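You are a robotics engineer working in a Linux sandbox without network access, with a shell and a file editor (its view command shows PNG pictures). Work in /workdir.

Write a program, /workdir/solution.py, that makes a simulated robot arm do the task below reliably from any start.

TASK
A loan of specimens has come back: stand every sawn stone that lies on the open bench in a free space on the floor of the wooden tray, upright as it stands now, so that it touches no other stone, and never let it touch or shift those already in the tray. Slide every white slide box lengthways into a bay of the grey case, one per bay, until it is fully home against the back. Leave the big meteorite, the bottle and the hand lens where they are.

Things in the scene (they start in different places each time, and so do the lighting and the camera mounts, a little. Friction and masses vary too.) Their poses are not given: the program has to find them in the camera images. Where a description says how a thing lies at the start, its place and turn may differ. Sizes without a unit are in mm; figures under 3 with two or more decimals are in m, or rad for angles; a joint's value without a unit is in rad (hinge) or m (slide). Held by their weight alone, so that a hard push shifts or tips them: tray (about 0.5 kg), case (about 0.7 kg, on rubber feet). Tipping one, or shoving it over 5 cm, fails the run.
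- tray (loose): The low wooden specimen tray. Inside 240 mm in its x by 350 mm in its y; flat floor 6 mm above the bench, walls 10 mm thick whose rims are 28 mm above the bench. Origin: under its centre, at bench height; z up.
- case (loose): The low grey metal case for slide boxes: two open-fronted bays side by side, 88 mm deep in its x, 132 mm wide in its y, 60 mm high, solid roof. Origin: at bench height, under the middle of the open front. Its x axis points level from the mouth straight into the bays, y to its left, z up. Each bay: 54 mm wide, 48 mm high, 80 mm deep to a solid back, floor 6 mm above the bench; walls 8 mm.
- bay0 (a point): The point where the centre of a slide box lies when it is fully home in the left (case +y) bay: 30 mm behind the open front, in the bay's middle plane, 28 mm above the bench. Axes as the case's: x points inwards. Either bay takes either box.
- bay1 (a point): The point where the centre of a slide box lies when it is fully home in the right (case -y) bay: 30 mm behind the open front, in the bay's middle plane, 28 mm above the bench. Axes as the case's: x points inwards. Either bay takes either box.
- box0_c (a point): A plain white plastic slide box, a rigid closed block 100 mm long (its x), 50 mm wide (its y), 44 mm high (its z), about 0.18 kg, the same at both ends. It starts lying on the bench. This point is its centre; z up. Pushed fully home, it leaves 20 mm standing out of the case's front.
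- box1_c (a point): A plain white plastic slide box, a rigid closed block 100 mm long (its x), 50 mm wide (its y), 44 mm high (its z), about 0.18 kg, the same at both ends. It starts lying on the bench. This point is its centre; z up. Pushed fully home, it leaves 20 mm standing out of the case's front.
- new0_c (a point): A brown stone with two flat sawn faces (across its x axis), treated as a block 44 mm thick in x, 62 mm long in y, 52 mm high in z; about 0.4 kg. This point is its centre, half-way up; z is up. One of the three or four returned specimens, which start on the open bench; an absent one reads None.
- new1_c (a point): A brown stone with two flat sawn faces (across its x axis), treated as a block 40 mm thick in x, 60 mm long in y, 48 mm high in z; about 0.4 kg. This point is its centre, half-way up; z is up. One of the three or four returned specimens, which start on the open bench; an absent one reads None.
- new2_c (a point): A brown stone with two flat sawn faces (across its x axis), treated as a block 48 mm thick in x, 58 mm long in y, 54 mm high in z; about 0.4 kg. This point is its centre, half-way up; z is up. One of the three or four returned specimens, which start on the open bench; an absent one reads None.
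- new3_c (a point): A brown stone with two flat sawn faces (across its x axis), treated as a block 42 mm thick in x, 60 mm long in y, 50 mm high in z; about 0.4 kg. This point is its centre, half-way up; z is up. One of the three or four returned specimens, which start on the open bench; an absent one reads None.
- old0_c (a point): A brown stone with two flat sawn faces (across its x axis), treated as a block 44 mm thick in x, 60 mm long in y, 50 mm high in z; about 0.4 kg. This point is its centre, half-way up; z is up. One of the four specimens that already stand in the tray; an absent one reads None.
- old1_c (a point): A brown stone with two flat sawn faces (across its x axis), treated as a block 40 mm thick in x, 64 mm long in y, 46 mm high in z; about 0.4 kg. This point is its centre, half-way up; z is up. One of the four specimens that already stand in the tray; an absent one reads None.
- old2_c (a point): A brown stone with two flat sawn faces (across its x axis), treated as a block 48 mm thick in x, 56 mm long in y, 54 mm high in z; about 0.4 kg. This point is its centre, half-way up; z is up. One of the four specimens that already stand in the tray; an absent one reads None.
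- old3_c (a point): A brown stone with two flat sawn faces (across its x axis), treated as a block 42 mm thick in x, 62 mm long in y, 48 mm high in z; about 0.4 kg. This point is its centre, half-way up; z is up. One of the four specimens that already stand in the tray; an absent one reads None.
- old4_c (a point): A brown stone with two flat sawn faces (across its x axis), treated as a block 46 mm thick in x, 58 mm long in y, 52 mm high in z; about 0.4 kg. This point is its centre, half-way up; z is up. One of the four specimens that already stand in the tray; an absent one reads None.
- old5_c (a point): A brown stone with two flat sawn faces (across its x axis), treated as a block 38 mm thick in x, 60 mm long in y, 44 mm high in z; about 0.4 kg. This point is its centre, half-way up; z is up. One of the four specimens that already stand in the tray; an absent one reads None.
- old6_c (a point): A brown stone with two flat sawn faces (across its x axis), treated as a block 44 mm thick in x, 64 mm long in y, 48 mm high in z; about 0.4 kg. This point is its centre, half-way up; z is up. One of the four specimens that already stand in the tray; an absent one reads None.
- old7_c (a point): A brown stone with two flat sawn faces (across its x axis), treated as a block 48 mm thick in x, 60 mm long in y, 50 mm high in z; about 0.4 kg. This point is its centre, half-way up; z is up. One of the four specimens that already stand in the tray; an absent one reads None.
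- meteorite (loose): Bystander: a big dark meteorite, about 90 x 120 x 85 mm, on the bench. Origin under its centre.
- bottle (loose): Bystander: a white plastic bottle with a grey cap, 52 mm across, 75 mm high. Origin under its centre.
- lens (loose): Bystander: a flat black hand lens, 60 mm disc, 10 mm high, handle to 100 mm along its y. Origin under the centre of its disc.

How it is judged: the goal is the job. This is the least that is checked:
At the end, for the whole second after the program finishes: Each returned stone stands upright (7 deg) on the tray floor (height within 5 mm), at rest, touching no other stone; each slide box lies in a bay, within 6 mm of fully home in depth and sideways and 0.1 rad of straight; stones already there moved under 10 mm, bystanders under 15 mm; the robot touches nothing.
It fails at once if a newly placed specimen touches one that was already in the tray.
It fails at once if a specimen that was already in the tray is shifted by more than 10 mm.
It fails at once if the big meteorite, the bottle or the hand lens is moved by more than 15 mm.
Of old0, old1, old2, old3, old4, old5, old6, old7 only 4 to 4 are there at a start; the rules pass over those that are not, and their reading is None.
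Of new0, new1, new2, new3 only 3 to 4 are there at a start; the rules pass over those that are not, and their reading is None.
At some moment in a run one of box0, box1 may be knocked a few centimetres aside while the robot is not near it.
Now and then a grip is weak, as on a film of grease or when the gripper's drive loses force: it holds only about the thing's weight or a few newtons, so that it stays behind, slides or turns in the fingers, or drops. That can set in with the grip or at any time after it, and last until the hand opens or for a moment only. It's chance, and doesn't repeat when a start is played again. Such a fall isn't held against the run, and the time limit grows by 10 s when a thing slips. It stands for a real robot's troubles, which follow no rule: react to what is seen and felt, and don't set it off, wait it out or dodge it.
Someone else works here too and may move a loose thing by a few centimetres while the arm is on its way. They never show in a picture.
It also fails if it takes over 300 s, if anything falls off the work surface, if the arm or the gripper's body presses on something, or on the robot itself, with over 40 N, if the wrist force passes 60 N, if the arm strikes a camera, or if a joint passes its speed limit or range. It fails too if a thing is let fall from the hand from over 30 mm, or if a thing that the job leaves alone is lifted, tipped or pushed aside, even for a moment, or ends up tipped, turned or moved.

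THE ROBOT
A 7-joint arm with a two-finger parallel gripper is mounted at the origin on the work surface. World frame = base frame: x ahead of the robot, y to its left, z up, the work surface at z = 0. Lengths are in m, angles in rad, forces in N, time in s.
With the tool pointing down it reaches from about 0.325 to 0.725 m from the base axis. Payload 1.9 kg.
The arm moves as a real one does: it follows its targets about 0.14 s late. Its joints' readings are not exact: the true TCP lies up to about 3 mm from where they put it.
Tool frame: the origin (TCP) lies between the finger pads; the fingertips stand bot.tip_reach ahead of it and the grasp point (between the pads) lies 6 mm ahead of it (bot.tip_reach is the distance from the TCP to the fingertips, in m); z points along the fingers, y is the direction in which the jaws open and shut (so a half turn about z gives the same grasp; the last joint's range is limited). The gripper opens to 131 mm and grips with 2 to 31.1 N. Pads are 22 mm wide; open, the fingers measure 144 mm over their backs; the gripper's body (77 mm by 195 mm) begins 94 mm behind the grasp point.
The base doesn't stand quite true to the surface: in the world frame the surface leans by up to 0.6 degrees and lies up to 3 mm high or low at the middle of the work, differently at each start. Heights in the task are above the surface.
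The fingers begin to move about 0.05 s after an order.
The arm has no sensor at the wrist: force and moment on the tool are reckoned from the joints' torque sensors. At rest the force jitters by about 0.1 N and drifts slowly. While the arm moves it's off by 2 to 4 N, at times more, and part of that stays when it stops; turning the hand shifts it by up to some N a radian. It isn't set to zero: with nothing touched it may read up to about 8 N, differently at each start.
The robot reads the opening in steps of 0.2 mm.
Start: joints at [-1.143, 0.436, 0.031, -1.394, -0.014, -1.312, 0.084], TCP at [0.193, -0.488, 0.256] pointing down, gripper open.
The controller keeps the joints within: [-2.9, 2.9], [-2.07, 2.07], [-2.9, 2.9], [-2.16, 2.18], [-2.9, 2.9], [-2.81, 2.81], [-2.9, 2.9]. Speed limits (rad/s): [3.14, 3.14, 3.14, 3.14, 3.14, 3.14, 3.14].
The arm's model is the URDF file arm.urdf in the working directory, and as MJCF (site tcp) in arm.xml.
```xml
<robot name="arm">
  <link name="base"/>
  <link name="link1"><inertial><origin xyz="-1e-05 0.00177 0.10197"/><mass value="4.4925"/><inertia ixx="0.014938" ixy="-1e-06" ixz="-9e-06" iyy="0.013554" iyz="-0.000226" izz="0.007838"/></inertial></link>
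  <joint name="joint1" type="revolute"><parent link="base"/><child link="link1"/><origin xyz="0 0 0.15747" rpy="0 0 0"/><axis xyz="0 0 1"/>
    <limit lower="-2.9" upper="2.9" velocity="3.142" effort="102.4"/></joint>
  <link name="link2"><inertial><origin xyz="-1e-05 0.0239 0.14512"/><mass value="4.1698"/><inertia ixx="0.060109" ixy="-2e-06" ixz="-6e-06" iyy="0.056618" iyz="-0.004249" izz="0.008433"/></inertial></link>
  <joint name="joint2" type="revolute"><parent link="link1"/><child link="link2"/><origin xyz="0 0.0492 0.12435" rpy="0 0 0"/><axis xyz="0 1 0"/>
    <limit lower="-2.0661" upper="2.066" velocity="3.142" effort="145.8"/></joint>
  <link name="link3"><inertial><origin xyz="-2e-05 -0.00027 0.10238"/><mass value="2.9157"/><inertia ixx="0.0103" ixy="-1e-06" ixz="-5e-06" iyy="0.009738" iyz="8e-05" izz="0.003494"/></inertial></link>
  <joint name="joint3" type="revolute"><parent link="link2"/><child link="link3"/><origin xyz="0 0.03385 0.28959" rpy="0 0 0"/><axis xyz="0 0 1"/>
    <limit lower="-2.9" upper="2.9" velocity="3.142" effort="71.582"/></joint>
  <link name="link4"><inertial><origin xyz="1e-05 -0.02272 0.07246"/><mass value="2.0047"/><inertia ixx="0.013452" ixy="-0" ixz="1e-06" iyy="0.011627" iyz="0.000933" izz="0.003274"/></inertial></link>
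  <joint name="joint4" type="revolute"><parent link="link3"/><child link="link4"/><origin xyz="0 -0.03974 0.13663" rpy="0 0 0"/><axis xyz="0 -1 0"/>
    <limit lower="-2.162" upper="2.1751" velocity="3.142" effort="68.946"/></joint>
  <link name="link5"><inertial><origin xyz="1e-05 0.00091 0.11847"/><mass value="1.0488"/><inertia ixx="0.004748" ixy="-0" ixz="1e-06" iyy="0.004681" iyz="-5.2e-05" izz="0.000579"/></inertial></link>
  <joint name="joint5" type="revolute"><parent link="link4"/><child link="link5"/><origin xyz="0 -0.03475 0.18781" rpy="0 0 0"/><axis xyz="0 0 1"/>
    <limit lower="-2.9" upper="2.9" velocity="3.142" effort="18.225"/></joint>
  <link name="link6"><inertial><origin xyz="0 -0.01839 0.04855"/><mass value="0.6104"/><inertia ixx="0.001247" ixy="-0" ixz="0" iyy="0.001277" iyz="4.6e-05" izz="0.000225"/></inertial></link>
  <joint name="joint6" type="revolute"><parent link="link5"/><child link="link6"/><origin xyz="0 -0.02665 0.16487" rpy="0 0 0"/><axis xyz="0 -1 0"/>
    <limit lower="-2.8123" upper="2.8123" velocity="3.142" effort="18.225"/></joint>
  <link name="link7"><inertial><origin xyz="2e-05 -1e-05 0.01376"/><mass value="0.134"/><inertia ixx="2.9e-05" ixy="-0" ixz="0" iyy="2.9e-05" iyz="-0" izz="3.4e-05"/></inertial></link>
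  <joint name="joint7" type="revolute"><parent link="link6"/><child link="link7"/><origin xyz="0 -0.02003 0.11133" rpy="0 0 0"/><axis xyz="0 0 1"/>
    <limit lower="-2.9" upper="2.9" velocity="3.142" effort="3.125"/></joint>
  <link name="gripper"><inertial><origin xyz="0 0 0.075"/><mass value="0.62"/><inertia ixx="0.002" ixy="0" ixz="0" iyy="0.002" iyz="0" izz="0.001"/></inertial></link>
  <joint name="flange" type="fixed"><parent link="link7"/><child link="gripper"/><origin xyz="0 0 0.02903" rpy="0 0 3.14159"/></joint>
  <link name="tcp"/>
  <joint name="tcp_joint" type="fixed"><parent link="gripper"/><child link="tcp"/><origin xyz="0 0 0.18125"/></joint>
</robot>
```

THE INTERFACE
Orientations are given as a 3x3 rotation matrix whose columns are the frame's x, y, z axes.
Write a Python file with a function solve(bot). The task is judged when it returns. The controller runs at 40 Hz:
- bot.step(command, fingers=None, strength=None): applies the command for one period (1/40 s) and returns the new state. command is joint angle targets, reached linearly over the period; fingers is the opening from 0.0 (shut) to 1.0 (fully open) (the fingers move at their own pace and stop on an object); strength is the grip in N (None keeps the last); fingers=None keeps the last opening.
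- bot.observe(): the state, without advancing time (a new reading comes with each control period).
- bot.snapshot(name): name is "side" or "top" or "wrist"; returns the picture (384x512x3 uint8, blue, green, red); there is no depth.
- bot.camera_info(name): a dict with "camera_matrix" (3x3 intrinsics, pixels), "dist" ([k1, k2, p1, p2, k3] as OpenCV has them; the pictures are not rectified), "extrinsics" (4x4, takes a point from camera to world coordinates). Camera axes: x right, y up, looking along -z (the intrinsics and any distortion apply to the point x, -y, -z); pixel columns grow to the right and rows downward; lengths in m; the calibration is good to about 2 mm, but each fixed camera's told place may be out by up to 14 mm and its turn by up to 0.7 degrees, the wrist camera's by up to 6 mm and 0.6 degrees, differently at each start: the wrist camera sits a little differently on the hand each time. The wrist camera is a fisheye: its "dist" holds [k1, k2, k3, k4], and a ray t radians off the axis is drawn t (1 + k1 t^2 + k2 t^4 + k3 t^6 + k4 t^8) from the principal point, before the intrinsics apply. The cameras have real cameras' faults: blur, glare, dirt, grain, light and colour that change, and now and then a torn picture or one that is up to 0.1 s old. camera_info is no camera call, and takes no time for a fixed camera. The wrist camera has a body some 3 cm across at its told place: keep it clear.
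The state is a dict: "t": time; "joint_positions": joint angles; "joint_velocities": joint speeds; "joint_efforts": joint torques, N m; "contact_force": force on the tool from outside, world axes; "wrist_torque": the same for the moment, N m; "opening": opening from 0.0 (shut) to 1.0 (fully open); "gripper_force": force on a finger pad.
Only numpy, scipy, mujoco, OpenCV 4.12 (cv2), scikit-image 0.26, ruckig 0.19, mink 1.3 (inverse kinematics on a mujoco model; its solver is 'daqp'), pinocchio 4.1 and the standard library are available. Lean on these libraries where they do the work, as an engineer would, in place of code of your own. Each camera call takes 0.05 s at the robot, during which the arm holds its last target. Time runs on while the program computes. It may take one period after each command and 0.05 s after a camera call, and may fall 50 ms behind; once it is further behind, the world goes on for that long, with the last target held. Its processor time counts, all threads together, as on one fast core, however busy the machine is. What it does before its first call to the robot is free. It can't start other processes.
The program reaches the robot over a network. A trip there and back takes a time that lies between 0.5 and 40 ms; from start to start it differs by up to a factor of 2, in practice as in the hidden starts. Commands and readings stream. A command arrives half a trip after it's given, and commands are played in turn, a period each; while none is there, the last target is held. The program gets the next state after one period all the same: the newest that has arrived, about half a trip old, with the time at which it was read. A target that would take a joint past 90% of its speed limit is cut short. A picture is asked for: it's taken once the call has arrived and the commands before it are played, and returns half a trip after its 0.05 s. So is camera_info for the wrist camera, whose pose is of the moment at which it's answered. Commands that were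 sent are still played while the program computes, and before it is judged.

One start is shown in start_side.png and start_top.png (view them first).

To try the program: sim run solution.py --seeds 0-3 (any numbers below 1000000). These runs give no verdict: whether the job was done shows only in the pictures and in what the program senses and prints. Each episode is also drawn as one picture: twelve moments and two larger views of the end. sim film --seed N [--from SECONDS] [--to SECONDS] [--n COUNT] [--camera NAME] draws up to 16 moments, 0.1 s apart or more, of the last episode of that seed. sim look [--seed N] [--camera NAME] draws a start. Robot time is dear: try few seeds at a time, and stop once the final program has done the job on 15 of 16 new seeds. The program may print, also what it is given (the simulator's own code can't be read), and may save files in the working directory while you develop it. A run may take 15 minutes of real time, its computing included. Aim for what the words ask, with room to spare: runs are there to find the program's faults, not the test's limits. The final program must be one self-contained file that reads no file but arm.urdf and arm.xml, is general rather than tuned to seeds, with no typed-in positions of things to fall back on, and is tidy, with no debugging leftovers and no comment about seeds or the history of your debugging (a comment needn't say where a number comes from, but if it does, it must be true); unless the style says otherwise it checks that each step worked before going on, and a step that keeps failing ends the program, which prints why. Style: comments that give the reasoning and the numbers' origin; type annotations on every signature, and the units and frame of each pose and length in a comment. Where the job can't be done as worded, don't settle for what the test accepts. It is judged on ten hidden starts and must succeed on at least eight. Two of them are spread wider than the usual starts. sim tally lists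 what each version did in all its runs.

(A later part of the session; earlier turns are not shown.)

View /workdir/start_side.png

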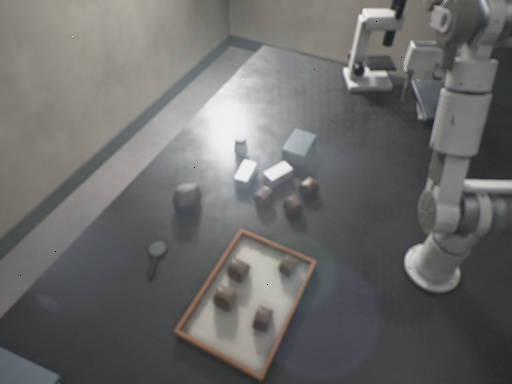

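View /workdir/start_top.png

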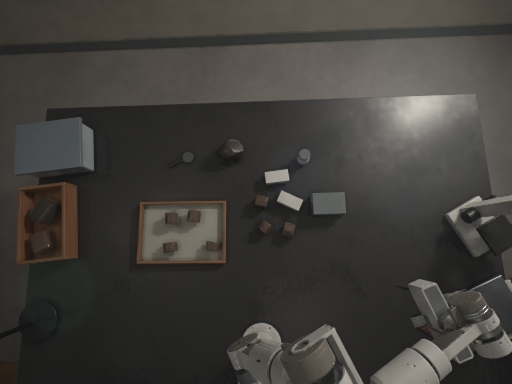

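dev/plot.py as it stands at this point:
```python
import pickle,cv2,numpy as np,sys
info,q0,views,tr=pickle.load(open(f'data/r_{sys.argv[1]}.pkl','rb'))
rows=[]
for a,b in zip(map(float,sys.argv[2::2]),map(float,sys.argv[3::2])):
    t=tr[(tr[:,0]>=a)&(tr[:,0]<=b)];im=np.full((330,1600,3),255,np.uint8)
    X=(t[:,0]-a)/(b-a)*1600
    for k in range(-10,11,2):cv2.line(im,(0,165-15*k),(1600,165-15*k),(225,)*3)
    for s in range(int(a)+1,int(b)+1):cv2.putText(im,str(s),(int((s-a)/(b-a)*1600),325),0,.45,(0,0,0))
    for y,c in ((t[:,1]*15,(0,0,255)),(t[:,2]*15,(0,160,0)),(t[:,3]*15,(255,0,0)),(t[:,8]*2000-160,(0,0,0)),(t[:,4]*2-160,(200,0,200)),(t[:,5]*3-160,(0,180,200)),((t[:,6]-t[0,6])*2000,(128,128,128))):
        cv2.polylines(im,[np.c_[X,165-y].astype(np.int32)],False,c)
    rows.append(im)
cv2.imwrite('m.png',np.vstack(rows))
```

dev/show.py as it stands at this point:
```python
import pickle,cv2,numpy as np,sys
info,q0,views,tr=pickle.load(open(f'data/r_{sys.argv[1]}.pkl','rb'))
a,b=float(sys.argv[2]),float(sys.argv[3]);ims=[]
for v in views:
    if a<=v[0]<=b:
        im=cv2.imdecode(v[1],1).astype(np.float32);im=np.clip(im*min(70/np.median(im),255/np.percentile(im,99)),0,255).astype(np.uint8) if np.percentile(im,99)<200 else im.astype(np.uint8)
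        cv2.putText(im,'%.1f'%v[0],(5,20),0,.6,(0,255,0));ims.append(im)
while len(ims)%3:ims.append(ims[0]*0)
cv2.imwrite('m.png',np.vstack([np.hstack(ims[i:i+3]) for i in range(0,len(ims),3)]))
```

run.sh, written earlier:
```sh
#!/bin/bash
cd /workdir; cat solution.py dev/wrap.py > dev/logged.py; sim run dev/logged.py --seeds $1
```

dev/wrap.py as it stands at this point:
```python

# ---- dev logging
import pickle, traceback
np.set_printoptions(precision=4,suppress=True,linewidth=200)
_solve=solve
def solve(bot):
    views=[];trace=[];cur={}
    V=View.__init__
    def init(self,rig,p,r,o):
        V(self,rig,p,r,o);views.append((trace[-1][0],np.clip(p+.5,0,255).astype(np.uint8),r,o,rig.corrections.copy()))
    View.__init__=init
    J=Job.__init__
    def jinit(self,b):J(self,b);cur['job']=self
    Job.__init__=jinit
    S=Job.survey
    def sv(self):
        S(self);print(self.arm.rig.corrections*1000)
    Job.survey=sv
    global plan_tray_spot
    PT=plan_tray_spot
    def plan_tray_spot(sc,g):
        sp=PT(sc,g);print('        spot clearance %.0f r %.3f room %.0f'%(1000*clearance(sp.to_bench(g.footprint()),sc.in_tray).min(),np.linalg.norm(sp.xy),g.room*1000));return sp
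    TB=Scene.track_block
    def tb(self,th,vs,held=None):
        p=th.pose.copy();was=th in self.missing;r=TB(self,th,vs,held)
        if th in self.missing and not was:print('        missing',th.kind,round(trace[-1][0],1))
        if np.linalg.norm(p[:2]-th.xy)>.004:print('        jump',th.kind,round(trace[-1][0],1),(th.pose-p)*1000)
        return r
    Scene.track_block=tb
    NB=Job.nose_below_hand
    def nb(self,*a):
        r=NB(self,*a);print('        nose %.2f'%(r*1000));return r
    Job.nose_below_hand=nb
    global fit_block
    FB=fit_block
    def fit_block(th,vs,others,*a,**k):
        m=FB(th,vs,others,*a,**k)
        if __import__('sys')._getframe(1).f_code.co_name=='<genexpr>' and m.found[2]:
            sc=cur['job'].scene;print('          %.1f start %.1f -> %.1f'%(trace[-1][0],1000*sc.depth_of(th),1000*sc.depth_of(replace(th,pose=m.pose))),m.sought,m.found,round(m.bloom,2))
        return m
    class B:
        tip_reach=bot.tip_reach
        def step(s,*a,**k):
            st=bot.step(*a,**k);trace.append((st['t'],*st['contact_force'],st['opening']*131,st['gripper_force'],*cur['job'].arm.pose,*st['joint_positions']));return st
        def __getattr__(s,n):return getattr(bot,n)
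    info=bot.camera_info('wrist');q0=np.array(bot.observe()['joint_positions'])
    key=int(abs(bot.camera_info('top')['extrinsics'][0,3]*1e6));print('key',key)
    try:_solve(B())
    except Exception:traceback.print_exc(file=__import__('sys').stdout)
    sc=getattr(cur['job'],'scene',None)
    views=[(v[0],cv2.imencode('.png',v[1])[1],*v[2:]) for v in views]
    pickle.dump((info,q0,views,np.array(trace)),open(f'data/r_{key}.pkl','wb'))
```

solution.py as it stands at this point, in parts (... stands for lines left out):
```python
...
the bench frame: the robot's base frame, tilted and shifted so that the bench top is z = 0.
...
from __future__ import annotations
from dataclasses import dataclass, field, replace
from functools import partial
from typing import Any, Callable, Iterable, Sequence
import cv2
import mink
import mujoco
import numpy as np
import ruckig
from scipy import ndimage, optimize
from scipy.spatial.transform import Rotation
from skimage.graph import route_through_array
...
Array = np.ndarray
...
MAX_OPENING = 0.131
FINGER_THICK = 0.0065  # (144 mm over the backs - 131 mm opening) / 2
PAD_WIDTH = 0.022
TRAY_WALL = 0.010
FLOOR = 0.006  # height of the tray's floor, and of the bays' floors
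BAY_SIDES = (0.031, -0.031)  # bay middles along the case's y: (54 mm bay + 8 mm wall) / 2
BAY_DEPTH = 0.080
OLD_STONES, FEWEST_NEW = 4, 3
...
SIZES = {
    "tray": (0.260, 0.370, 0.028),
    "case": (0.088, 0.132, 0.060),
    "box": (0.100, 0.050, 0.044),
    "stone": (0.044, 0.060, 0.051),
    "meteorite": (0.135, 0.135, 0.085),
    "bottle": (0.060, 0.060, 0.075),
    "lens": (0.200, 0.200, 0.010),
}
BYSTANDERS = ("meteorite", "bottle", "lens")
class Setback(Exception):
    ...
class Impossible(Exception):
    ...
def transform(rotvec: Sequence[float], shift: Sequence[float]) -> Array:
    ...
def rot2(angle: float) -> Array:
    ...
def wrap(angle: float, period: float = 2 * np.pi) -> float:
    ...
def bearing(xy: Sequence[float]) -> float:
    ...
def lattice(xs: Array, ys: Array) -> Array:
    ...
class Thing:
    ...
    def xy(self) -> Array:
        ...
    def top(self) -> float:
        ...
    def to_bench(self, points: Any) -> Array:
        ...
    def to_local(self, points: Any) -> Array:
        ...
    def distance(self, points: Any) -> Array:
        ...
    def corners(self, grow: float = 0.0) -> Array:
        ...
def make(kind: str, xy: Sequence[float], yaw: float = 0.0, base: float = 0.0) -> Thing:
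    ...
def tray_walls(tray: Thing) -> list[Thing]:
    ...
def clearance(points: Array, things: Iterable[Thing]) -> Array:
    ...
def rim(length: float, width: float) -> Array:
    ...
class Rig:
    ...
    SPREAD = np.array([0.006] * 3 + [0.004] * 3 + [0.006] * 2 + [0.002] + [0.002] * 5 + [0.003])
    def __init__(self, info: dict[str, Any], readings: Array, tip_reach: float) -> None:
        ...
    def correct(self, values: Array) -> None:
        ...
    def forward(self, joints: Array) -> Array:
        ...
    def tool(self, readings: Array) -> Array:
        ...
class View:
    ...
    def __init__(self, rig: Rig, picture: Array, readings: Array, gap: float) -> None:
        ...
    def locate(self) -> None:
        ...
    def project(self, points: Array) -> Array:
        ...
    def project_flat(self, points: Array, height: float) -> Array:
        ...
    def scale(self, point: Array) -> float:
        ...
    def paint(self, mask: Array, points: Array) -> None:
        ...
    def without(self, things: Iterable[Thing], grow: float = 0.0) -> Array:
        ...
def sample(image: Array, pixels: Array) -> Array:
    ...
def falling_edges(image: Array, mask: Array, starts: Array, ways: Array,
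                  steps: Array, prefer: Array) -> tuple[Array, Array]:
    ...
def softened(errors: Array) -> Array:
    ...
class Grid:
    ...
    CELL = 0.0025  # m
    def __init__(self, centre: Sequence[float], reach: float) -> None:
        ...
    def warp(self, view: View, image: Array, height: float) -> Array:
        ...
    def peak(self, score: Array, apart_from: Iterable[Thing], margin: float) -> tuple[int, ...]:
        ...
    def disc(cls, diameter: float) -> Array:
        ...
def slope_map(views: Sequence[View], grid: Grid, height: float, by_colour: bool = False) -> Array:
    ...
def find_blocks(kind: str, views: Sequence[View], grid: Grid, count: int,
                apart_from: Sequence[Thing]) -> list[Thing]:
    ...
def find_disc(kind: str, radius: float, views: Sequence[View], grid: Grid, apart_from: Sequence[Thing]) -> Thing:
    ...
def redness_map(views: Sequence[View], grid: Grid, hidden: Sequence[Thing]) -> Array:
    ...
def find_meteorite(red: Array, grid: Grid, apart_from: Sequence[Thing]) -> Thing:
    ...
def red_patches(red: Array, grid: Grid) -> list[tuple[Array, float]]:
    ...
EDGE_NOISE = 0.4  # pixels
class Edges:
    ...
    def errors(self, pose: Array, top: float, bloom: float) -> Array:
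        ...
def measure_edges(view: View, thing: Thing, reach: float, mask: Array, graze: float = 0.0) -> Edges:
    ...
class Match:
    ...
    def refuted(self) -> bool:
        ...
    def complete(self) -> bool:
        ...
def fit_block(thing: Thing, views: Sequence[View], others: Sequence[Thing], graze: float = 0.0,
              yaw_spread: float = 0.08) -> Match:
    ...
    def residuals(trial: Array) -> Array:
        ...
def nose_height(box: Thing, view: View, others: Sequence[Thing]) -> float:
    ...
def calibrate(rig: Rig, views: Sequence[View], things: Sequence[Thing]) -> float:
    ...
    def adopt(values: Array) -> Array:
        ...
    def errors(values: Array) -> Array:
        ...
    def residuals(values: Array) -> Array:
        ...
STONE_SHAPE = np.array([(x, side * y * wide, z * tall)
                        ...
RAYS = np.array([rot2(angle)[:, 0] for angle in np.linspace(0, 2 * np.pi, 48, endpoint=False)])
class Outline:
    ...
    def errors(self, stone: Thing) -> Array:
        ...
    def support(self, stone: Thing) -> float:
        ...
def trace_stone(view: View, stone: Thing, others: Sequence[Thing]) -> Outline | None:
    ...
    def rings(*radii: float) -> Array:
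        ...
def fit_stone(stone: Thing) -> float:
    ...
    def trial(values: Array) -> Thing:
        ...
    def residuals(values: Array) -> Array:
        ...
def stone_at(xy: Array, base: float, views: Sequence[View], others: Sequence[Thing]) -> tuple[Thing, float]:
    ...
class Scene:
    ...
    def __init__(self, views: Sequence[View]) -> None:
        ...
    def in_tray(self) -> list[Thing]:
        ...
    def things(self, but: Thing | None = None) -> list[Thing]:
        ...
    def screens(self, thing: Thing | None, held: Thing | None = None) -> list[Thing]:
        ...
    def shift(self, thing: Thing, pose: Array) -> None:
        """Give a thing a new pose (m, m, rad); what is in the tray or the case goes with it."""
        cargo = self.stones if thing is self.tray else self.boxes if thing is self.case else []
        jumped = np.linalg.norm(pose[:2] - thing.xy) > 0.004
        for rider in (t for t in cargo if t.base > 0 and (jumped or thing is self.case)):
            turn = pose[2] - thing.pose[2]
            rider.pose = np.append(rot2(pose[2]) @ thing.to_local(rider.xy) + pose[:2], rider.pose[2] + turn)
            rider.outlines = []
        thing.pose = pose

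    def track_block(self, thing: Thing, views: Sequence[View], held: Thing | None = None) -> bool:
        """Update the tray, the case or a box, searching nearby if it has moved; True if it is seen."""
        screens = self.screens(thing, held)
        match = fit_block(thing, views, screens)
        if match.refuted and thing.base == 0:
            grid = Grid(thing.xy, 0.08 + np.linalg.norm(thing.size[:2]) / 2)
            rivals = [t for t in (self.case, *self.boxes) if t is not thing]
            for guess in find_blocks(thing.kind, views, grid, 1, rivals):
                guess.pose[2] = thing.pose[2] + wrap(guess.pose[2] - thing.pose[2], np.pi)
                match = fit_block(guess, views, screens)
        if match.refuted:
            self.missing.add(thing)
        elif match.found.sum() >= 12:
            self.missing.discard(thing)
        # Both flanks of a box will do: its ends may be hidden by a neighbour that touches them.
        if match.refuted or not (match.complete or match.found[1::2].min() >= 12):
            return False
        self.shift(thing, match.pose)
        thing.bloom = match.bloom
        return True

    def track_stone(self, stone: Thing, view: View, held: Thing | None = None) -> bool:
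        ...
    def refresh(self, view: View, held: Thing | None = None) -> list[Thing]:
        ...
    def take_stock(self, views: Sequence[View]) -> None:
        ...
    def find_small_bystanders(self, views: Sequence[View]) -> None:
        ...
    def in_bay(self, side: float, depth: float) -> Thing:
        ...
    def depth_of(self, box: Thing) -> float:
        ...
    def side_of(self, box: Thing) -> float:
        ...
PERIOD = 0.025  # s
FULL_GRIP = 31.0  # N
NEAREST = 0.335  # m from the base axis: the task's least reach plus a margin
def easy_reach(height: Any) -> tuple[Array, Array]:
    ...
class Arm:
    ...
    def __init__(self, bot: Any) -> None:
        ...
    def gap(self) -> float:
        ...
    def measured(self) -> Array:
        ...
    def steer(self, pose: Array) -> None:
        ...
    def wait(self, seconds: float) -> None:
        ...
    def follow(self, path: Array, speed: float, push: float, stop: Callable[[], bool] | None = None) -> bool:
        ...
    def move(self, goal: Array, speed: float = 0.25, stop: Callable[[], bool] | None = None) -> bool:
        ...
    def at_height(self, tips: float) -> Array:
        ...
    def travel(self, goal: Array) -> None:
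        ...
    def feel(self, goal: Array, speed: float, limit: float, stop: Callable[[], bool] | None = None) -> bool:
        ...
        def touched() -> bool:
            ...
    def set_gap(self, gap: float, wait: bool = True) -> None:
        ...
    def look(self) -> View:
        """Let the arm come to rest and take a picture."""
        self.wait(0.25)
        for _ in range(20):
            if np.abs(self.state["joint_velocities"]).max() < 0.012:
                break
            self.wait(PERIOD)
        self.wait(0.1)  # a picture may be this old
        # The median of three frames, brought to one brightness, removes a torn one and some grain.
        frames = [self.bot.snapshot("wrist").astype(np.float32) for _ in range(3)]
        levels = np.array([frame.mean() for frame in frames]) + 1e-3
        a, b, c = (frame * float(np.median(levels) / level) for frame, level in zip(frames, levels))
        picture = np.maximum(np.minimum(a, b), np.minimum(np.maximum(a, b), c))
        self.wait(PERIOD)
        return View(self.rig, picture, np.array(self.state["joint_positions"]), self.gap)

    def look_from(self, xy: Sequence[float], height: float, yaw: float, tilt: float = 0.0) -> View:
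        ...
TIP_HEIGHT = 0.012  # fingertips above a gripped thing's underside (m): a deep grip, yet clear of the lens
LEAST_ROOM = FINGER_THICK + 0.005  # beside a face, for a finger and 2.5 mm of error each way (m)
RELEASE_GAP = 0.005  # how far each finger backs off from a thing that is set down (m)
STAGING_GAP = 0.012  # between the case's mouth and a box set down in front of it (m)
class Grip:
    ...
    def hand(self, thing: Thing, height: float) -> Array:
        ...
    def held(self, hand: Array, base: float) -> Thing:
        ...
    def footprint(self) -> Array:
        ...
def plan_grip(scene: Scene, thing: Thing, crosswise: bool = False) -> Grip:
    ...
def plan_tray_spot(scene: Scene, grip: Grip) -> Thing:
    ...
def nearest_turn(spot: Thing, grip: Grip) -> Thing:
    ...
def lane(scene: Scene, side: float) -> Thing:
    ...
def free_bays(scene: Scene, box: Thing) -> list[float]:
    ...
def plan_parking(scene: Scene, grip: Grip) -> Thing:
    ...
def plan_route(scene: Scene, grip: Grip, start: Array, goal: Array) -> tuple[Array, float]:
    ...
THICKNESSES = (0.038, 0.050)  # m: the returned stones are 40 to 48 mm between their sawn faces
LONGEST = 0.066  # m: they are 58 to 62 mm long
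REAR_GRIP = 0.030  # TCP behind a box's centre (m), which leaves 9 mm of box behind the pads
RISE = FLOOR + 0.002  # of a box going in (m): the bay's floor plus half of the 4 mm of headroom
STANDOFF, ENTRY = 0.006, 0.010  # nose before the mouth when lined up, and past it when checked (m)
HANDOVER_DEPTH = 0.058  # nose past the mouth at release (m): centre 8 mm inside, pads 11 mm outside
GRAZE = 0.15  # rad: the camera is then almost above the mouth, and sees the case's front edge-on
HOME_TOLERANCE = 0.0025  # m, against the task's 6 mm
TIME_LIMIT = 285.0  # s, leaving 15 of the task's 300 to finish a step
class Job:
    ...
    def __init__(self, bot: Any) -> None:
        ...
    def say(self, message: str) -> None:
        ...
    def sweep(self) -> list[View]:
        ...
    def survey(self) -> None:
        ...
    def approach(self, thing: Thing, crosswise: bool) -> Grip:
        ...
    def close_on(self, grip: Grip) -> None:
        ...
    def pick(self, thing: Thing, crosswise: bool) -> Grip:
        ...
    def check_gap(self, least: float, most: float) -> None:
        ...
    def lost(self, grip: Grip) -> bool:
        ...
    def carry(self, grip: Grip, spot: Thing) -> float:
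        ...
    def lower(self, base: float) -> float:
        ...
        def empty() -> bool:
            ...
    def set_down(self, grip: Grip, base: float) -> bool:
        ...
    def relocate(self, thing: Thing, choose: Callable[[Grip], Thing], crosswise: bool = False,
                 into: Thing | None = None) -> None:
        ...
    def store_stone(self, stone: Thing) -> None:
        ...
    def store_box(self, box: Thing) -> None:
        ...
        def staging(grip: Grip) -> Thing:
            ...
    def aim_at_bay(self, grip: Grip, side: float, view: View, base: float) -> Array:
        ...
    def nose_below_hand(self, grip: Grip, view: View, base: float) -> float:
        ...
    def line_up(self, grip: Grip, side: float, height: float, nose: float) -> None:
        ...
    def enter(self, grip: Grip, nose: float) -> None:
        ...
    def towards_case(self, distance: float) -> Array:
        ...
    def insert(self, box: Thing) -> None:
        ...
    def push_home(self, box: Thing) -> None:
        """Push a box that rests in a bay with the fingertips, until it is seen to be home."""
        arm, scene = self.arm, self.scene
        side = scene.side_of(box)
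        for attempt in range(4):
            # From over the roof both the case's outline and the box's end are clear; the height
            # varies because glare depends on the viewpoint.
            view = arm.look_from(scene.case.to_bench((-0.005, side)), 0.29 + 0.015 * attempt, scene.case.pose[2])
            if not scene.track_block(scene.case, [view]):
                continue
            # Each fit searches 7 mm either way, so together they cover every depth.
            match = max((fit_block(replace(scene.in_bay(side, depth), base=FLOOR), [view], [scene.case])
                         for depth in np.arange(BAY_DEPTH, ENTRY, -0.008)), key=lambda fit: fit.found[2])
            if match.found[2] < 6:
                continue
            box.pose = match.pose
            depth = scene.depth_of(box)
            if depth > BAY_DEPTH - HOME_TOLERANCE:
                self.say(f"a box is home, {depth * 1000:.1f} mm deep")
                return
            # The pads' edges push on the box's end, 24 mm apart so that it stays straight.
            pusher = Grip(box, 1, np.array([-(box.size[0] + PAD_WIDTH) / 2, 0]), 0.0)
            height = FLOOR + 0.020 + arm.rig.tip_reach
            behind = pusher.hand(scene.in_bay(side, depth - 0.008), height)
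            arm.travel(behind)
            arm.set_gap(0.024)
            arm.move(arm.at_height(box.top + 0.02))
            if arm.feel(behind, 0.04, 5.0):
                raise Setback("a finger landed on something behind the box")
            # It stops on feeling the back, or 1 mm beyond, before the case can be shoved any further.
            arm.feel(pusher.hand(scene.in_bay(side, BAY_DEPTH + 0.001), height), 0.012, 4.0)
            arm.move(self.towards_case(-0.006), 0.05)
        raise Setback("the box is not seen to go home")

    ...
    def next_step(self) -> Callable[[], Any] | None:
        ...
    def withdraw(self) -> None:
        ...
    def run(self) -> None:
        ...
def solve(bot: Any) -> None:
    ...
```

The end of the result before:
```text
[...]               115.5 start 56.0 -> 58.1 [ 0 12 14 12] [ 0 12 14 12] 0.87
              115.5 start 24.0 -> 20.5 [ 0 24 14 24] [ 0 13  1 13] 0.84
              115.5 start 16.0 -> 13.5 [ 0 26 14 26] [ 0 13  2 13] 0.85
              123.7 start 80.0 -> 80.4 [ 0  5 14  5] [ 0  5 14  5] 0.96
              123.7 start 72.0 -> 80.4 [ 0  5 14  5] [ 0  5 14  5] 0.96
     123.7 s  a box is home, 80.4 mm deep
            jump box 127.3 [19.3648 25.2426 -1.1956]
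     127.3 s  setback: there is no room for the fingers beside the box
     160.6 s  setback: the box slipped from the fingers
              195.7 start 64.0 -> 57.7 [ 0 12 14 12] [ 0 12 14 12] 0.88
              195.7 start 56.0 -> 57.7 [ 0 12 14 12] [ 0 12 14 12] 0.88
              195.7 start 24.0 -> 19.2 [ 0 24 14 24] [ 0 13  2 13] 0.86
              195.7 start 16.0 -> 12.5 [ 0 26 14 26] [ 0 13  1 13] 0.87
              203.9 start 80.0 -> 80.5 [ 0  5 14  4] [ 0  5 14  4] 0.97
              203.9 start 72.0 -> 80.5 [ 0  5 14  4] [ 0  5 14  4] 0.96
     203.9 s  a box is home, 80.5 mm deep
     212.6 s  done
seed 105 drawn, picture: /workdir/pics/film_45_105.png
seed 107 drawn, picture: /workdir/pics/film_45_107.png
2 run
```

```bash
cd /workdir; python dev/plot.py 414149 108 124; cp m.png m2.png; python dev/show.py 405161 124 165
```

View /workdir/m2.png

View /workdir/m.png

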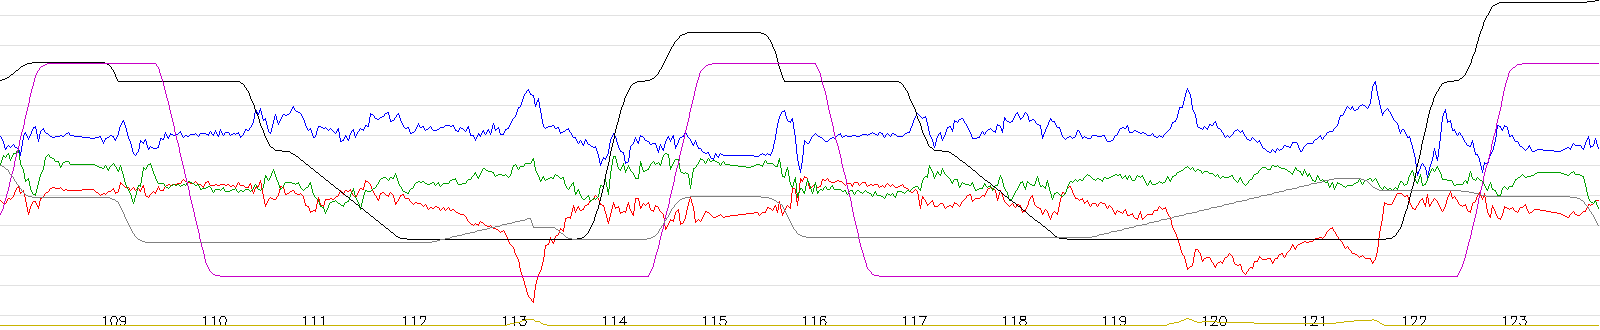

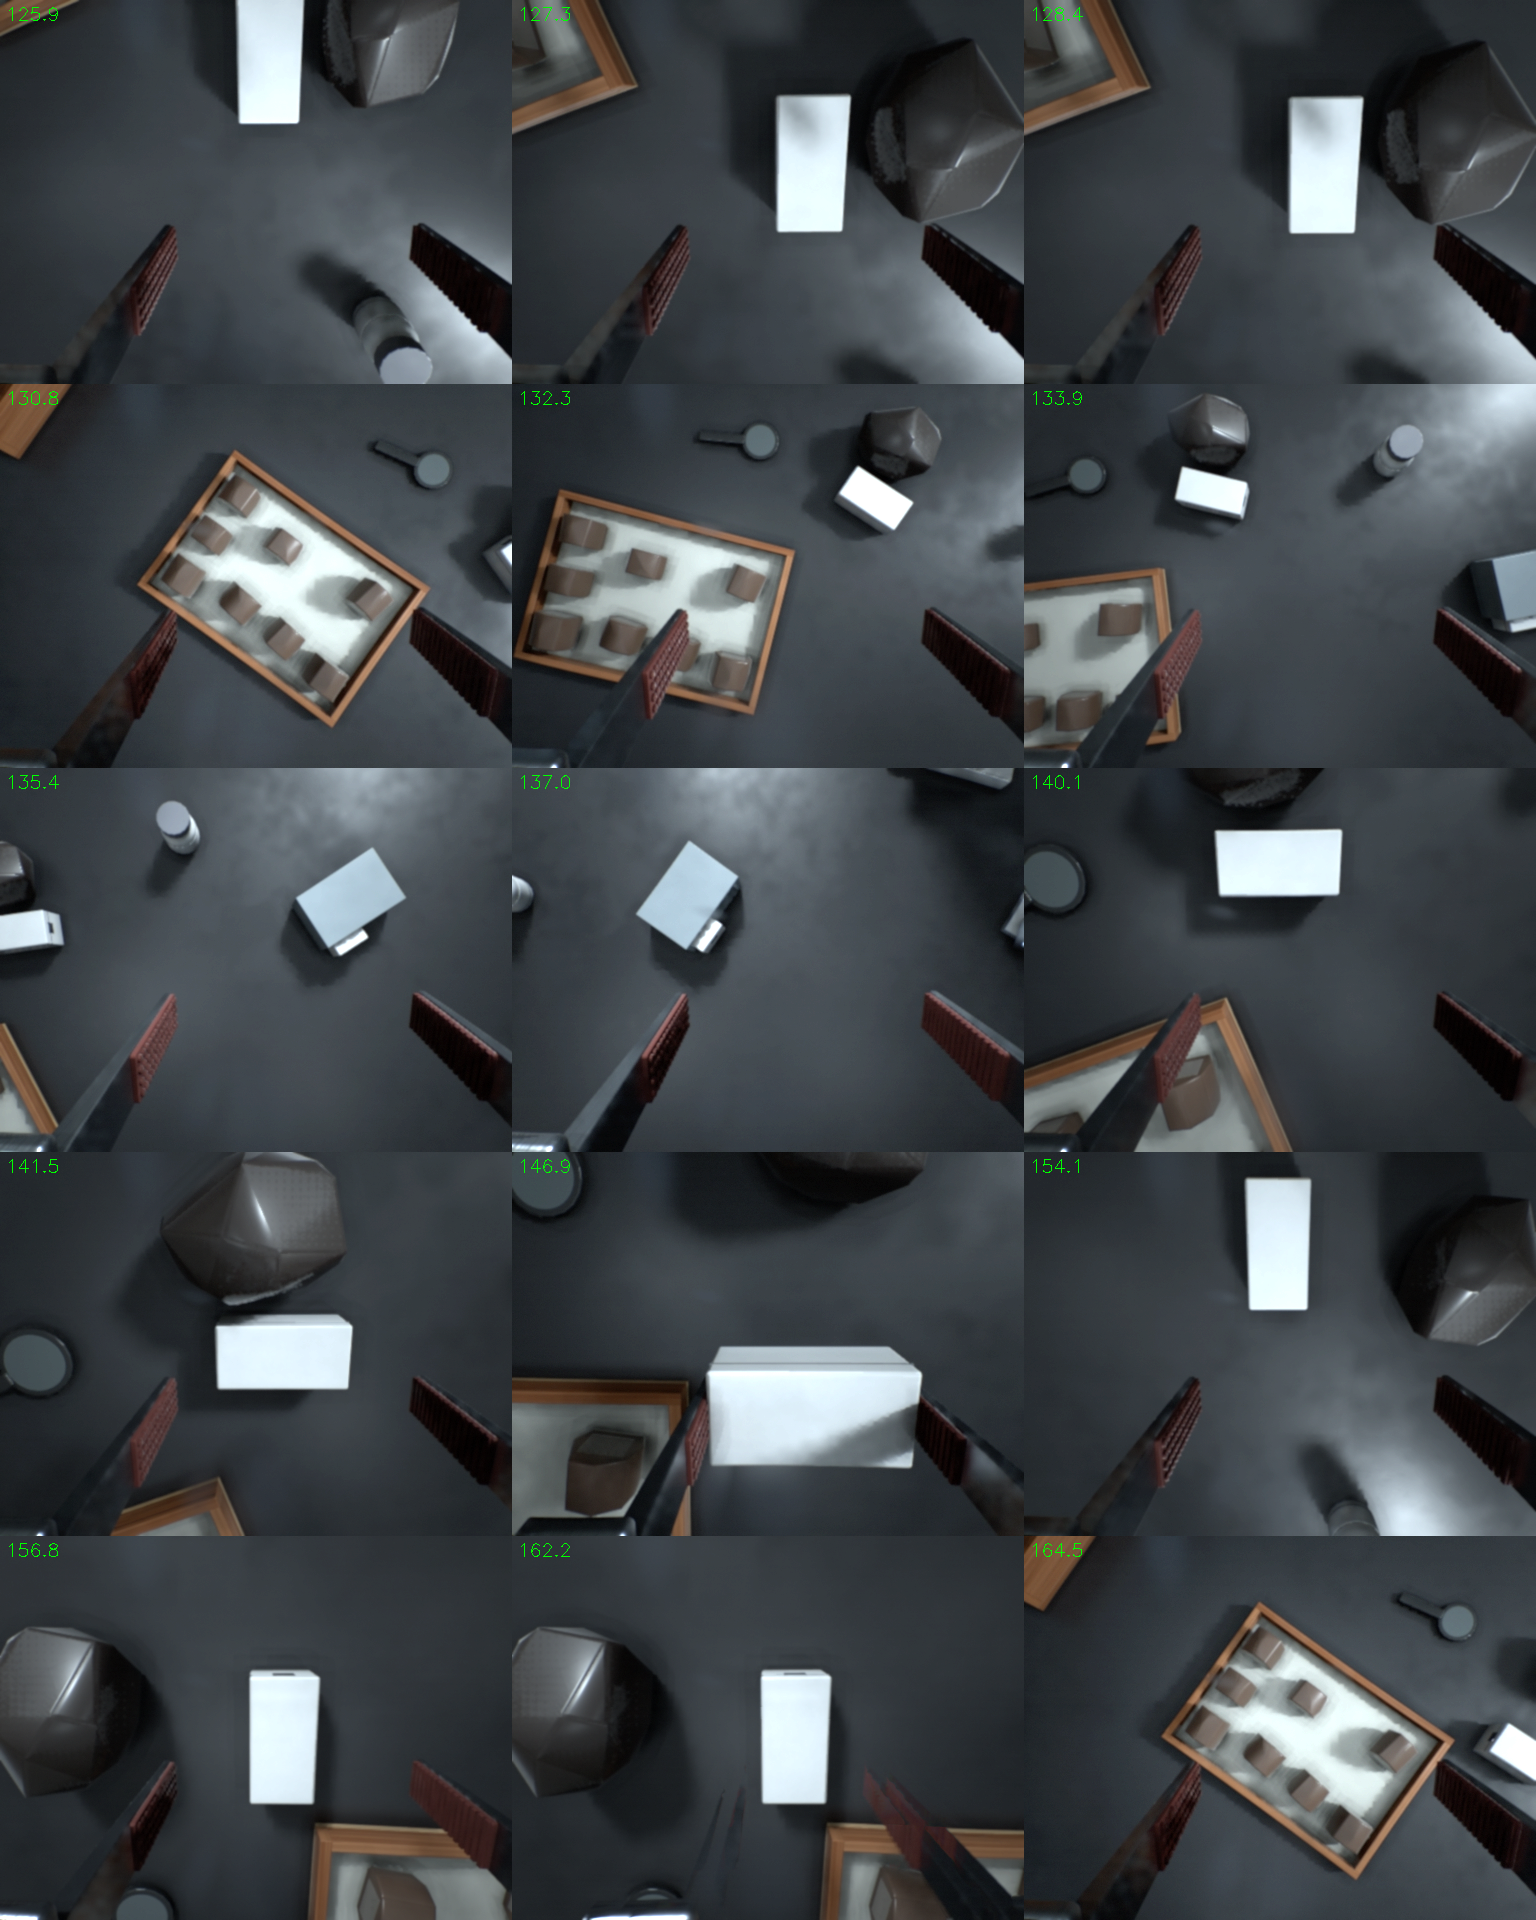

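```bash
cd /workdir; python - <<'E'
s=open('solution.py').read()
def rep(a,b,n=1):
    global s
    assert s.count(a)==1,a
    s=s.replace(a,b)
rep('''            # It stops on feeling the back, or 1 mm beyond, before the case can be shoved any further.
            arm.feel(pusher.hand(scene.in_bay(side, BAY_DEPTH + 0.001), height), 0.012, 4.0)
''','''            # The push climbs by half the headroom: pressing the overhanging end down would wedge
            # the nose under the roof. It stops on feeling the back, or at the latest 1 mm beyond.
            arm.feel(pusher.hand(scene.in_bay(side, BAY_DEPTH + 0.001), height + 0.002), 0.012, 4.0)
''')
rep('''        for _ in range(20):
            if np.abs(self.state["joint_velocities"]).max() < 0.012:
                break
            self.wait(PERIOD)
''','''        for _ in range(30):
            gap = self.gap
            self.wait(PERIOD)
            if np.abs(self.state["joint_velocities"]).max() < 0.012 and abs(self.gap - gap) < 0.0005:
                break
''')
rep('"""Let the arm come to rest and take a picture."""','"""Let arm and fingers come to rest and take a picture."""')
open('solution.py','w').write(s)
s=open('/workdir/dev/wrap.py').read()
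s=s.replace("and m.found[2]:","and m.found[2]>8:")
open('/workdir/dev/wrap.py','w').write(s)
E
./run.sh 105 | grep -v -e 'stands in' -e nose -e spot; python - <<'E'
import pickle,numpy as np,subprocess
info,q0,views,tr=pickle.load(open('/workdir/data/r_414149.pkl','rb'))
t=tr[(abs(tr[:,4]-24)<1),0];g=np.flatnonzero(np.diff(t)>5);st=[t[0],*t[g+1]]
st=[a for a in st if ((t>a)&(t<a+3)).sum()>40]
subprocess.run(['python','dev/plot.py','414149',*[str(x) for a in st for x in (a-1,a+7)]],cwd='/workdir')
E
```

View /workdir/m.png

```text
seed 105: ran (159.38 s, 3.48 s of it while the program computed)
  peaks (forces smoothed over 0.04 s; joint_speed as a share of its limit): {'wrist_N': 7.2, 'joint_speed': 0.67}; upsets: ['new0 was moved 29 mm at 19.5 s', 'box0 knocked at 31.1 s']
  printed:
    key 414149
      17.2 s  found 4 stones in the tray, 4 on the bench, and 2 boxes
    [-2.498   0.4479  3.3042 -6.6333  0.661   3.0152 -0.7223  4.5704  1.042   0.8683 -0.0454 -0.6244 -0.8922 -0.4383  0.0575]
            jump box 54.9 [-29.1287  10.953    8.6737]
              109.3 start 64.0 -> 57.3 [ 0 12 14 12] [ 0 12 14 12] 0.89
              109.3 start 56.0 -> 57.3 [ 0 12 14 12] [ 0 12 14 12] 0.88
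              109.3 start 48.0 -> 57.3 [ 0 12 14 12] [ 0 12 14 12] 0.88
              117.6 start 80.0 -> 80.4 [ 0  5 14  5] [ 0  5 14  5] 0.91
              117.6 start 72.0 -> 80.4 [ 0  5 14  5] [ 0  5 14  5] 0.9
     117.6 s  a box is home, 80.4 mm deep
              140.9 start 64.0 -> 58.2 [ 0 12 14 12] [ 0 12 14 12] 0.95
              140.9 start 56.0 -> 58.2 [ 0 12 14 12] [ 0 12 14 12] 0.94
              149.0 start 80.0 -> 80.4 [ 0  5 14  5] [ 0  5 14  5] 0.96
              149.0 start 72.0 -> 80.4 [ 0  5 14  5] [ 0  5 14  5] 0.95
     149.0 s  a box is home, 80.4 mm deep
     157.7 s  done
seed 105 drawn, picture: /workdir/pics/film_46_105.png
1 run
```

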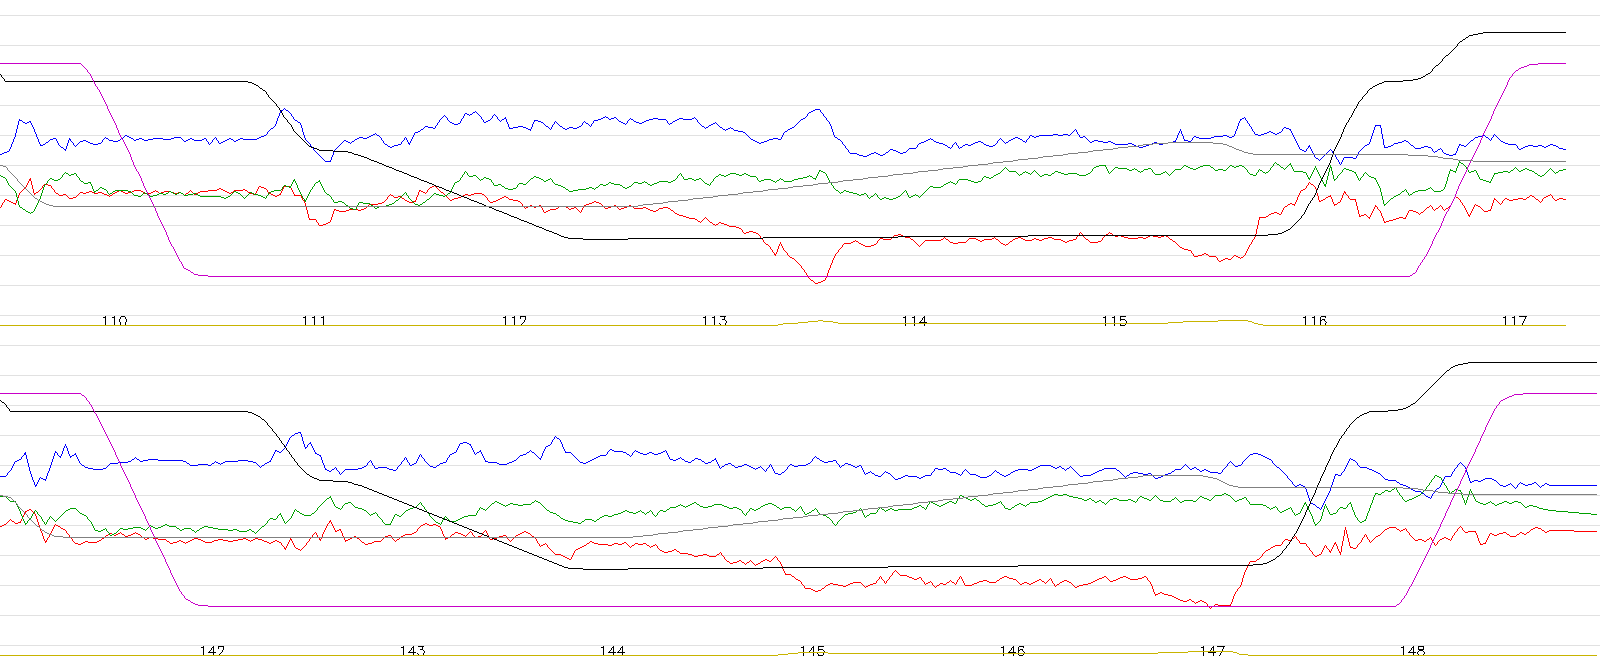

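```bash
cd /workdir; python - <<'E'
s=open('solution.py').read()
a="            height = FLOOR + 0.020 + arm.rig.tip_reach\n"
assert a in s
s=s.replace(a,"            height = box.top - 0.015 + arm.rig.tip_reach  # just the tips, as the fingers widen upward\n")
open('solution.py','w').write(s)
E
./run.sh 105 | grep -v -e 'stands in' -e nose -e spot -e start; python - <<'E'
import pickle,numpy as np,subprocess
info,q0,views,tr=pickle.load(open('/workdir/data/r_414149.pkl','rb'))
t=tr[(abs(tr[:,4]-24)<1),0];g=np.flatnonzero(np.diff(t)>5);st=[t[0],*t[g+1]]
st=[a for a in st if ((t>a)&(t<a+3)).sum()>40]
subprocess.run(['python','dev/plot.py','414149',*[str(x) for a in st for x in (a-1,a+7)]],cwd='/workdir')
E
```

View /workdir/m.png

```text
seed 105: ran (159.86 s, 3.85 s of it while the program computed)
  peaks (forces smoothed over 0.04 s; joint_speed as a share of its limit): {'wrist_N': 14.63, 'joint_speed': 0.67}; upsets: ['new0 was moved 29 mm at 19.6 s', 'box0 knocked at 31.1 s']
  printed:
    key 414149
      17.2 s  found 4 stones in the tray, 4 on the bench, and 2 boxes
    [-2.4018  0.508   3.2801 -6.6901  0.6716  3.0934 -0.5112  4.5175  0.9853  0.8754 -0.0309 -0.6307 -0.9005 -0.4895  0.0224]
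            jump tray 38.2 [  4.3813   0.901  -11.9229]
            jump box 55.0 [-29.1145  10.9221   8.0091]
      66.3 s  the stone had slid 22 mm in the fingers
     118.2 s  a box is home, 80.1 mm deep
     149.4 s  a box is home, 80.1 mm deep
     158.1 s  done
seed 105 drawn, picture: /workdir/pics/film_47_105.png
1 run
```

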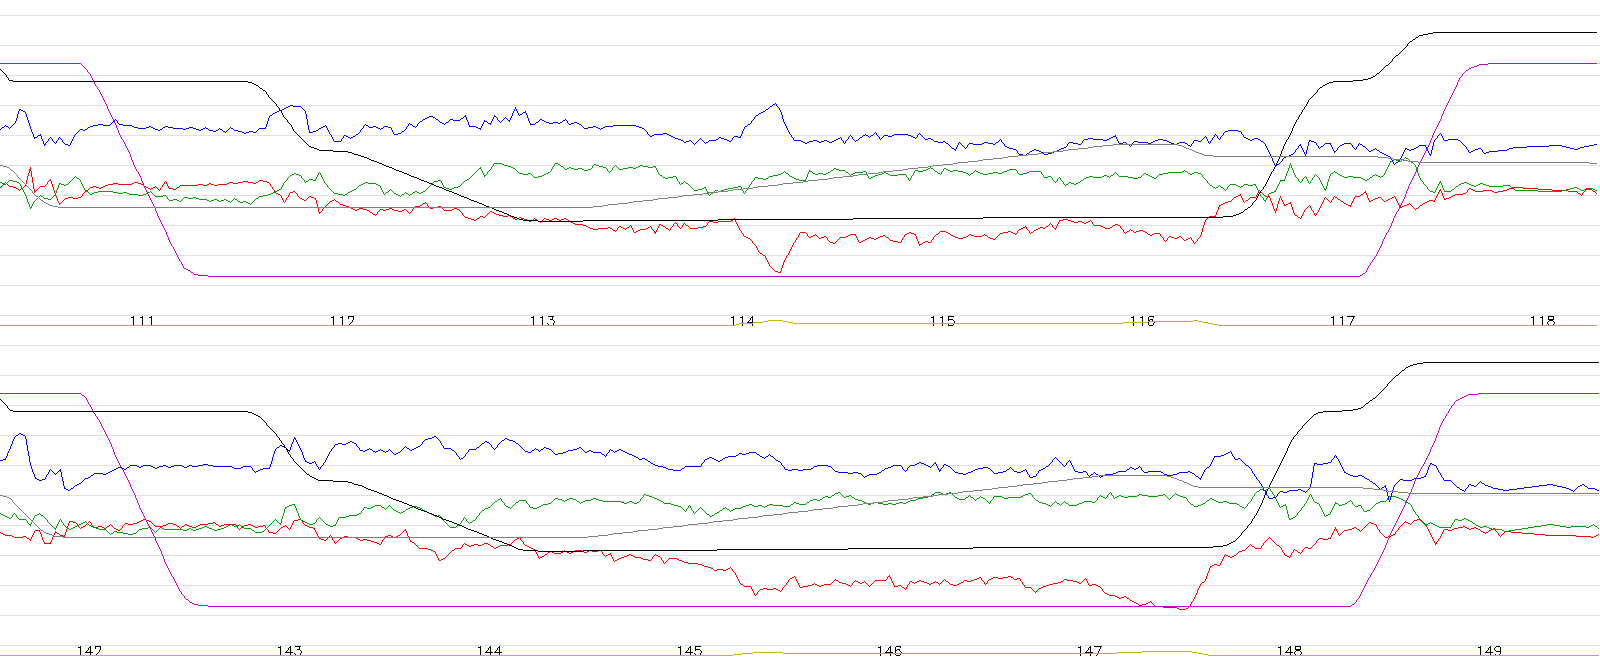

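```bash
cd /workdir; python - <<'E'
s=open('solution.py').read()
def rep(a,b,n=1):
    global s
    assert s.count(a)==1,a
    s=s.replace(a,b)
rep("  # just the tips, as the fingers widen upward","  # the tips reach 15 mm down the end")
rep('''        jumped = np.linalg.norm(pose[:2] - thing.xy) > 0.004
        for rider in (t for t in cargo if t.base > 0 and (jumped or thing is self.case)):
''','''        for rider in (t for t in cargo if t.base > 0):
''')
rep('''        self.shift(thing, match.pose)
        thing.bloom = match.bloom
''','''        # A single view shows only part of the tray, so the calibrated pose stands unless the tray
        # has plainly been moved (m).
        if thing is not self.tray or np.linalg.norm(match.pose[:2] - thing.xy) > 0.008:
            self.shift(thing, match.pose)
            thing.bloom = match.bloom
''')
open('solution.py','w').write(s)
E
python -m pyflakes solution.py; awk 'length>120' solution.py; python dev/show.py 414149 54 69
```

View /workdir/m.png

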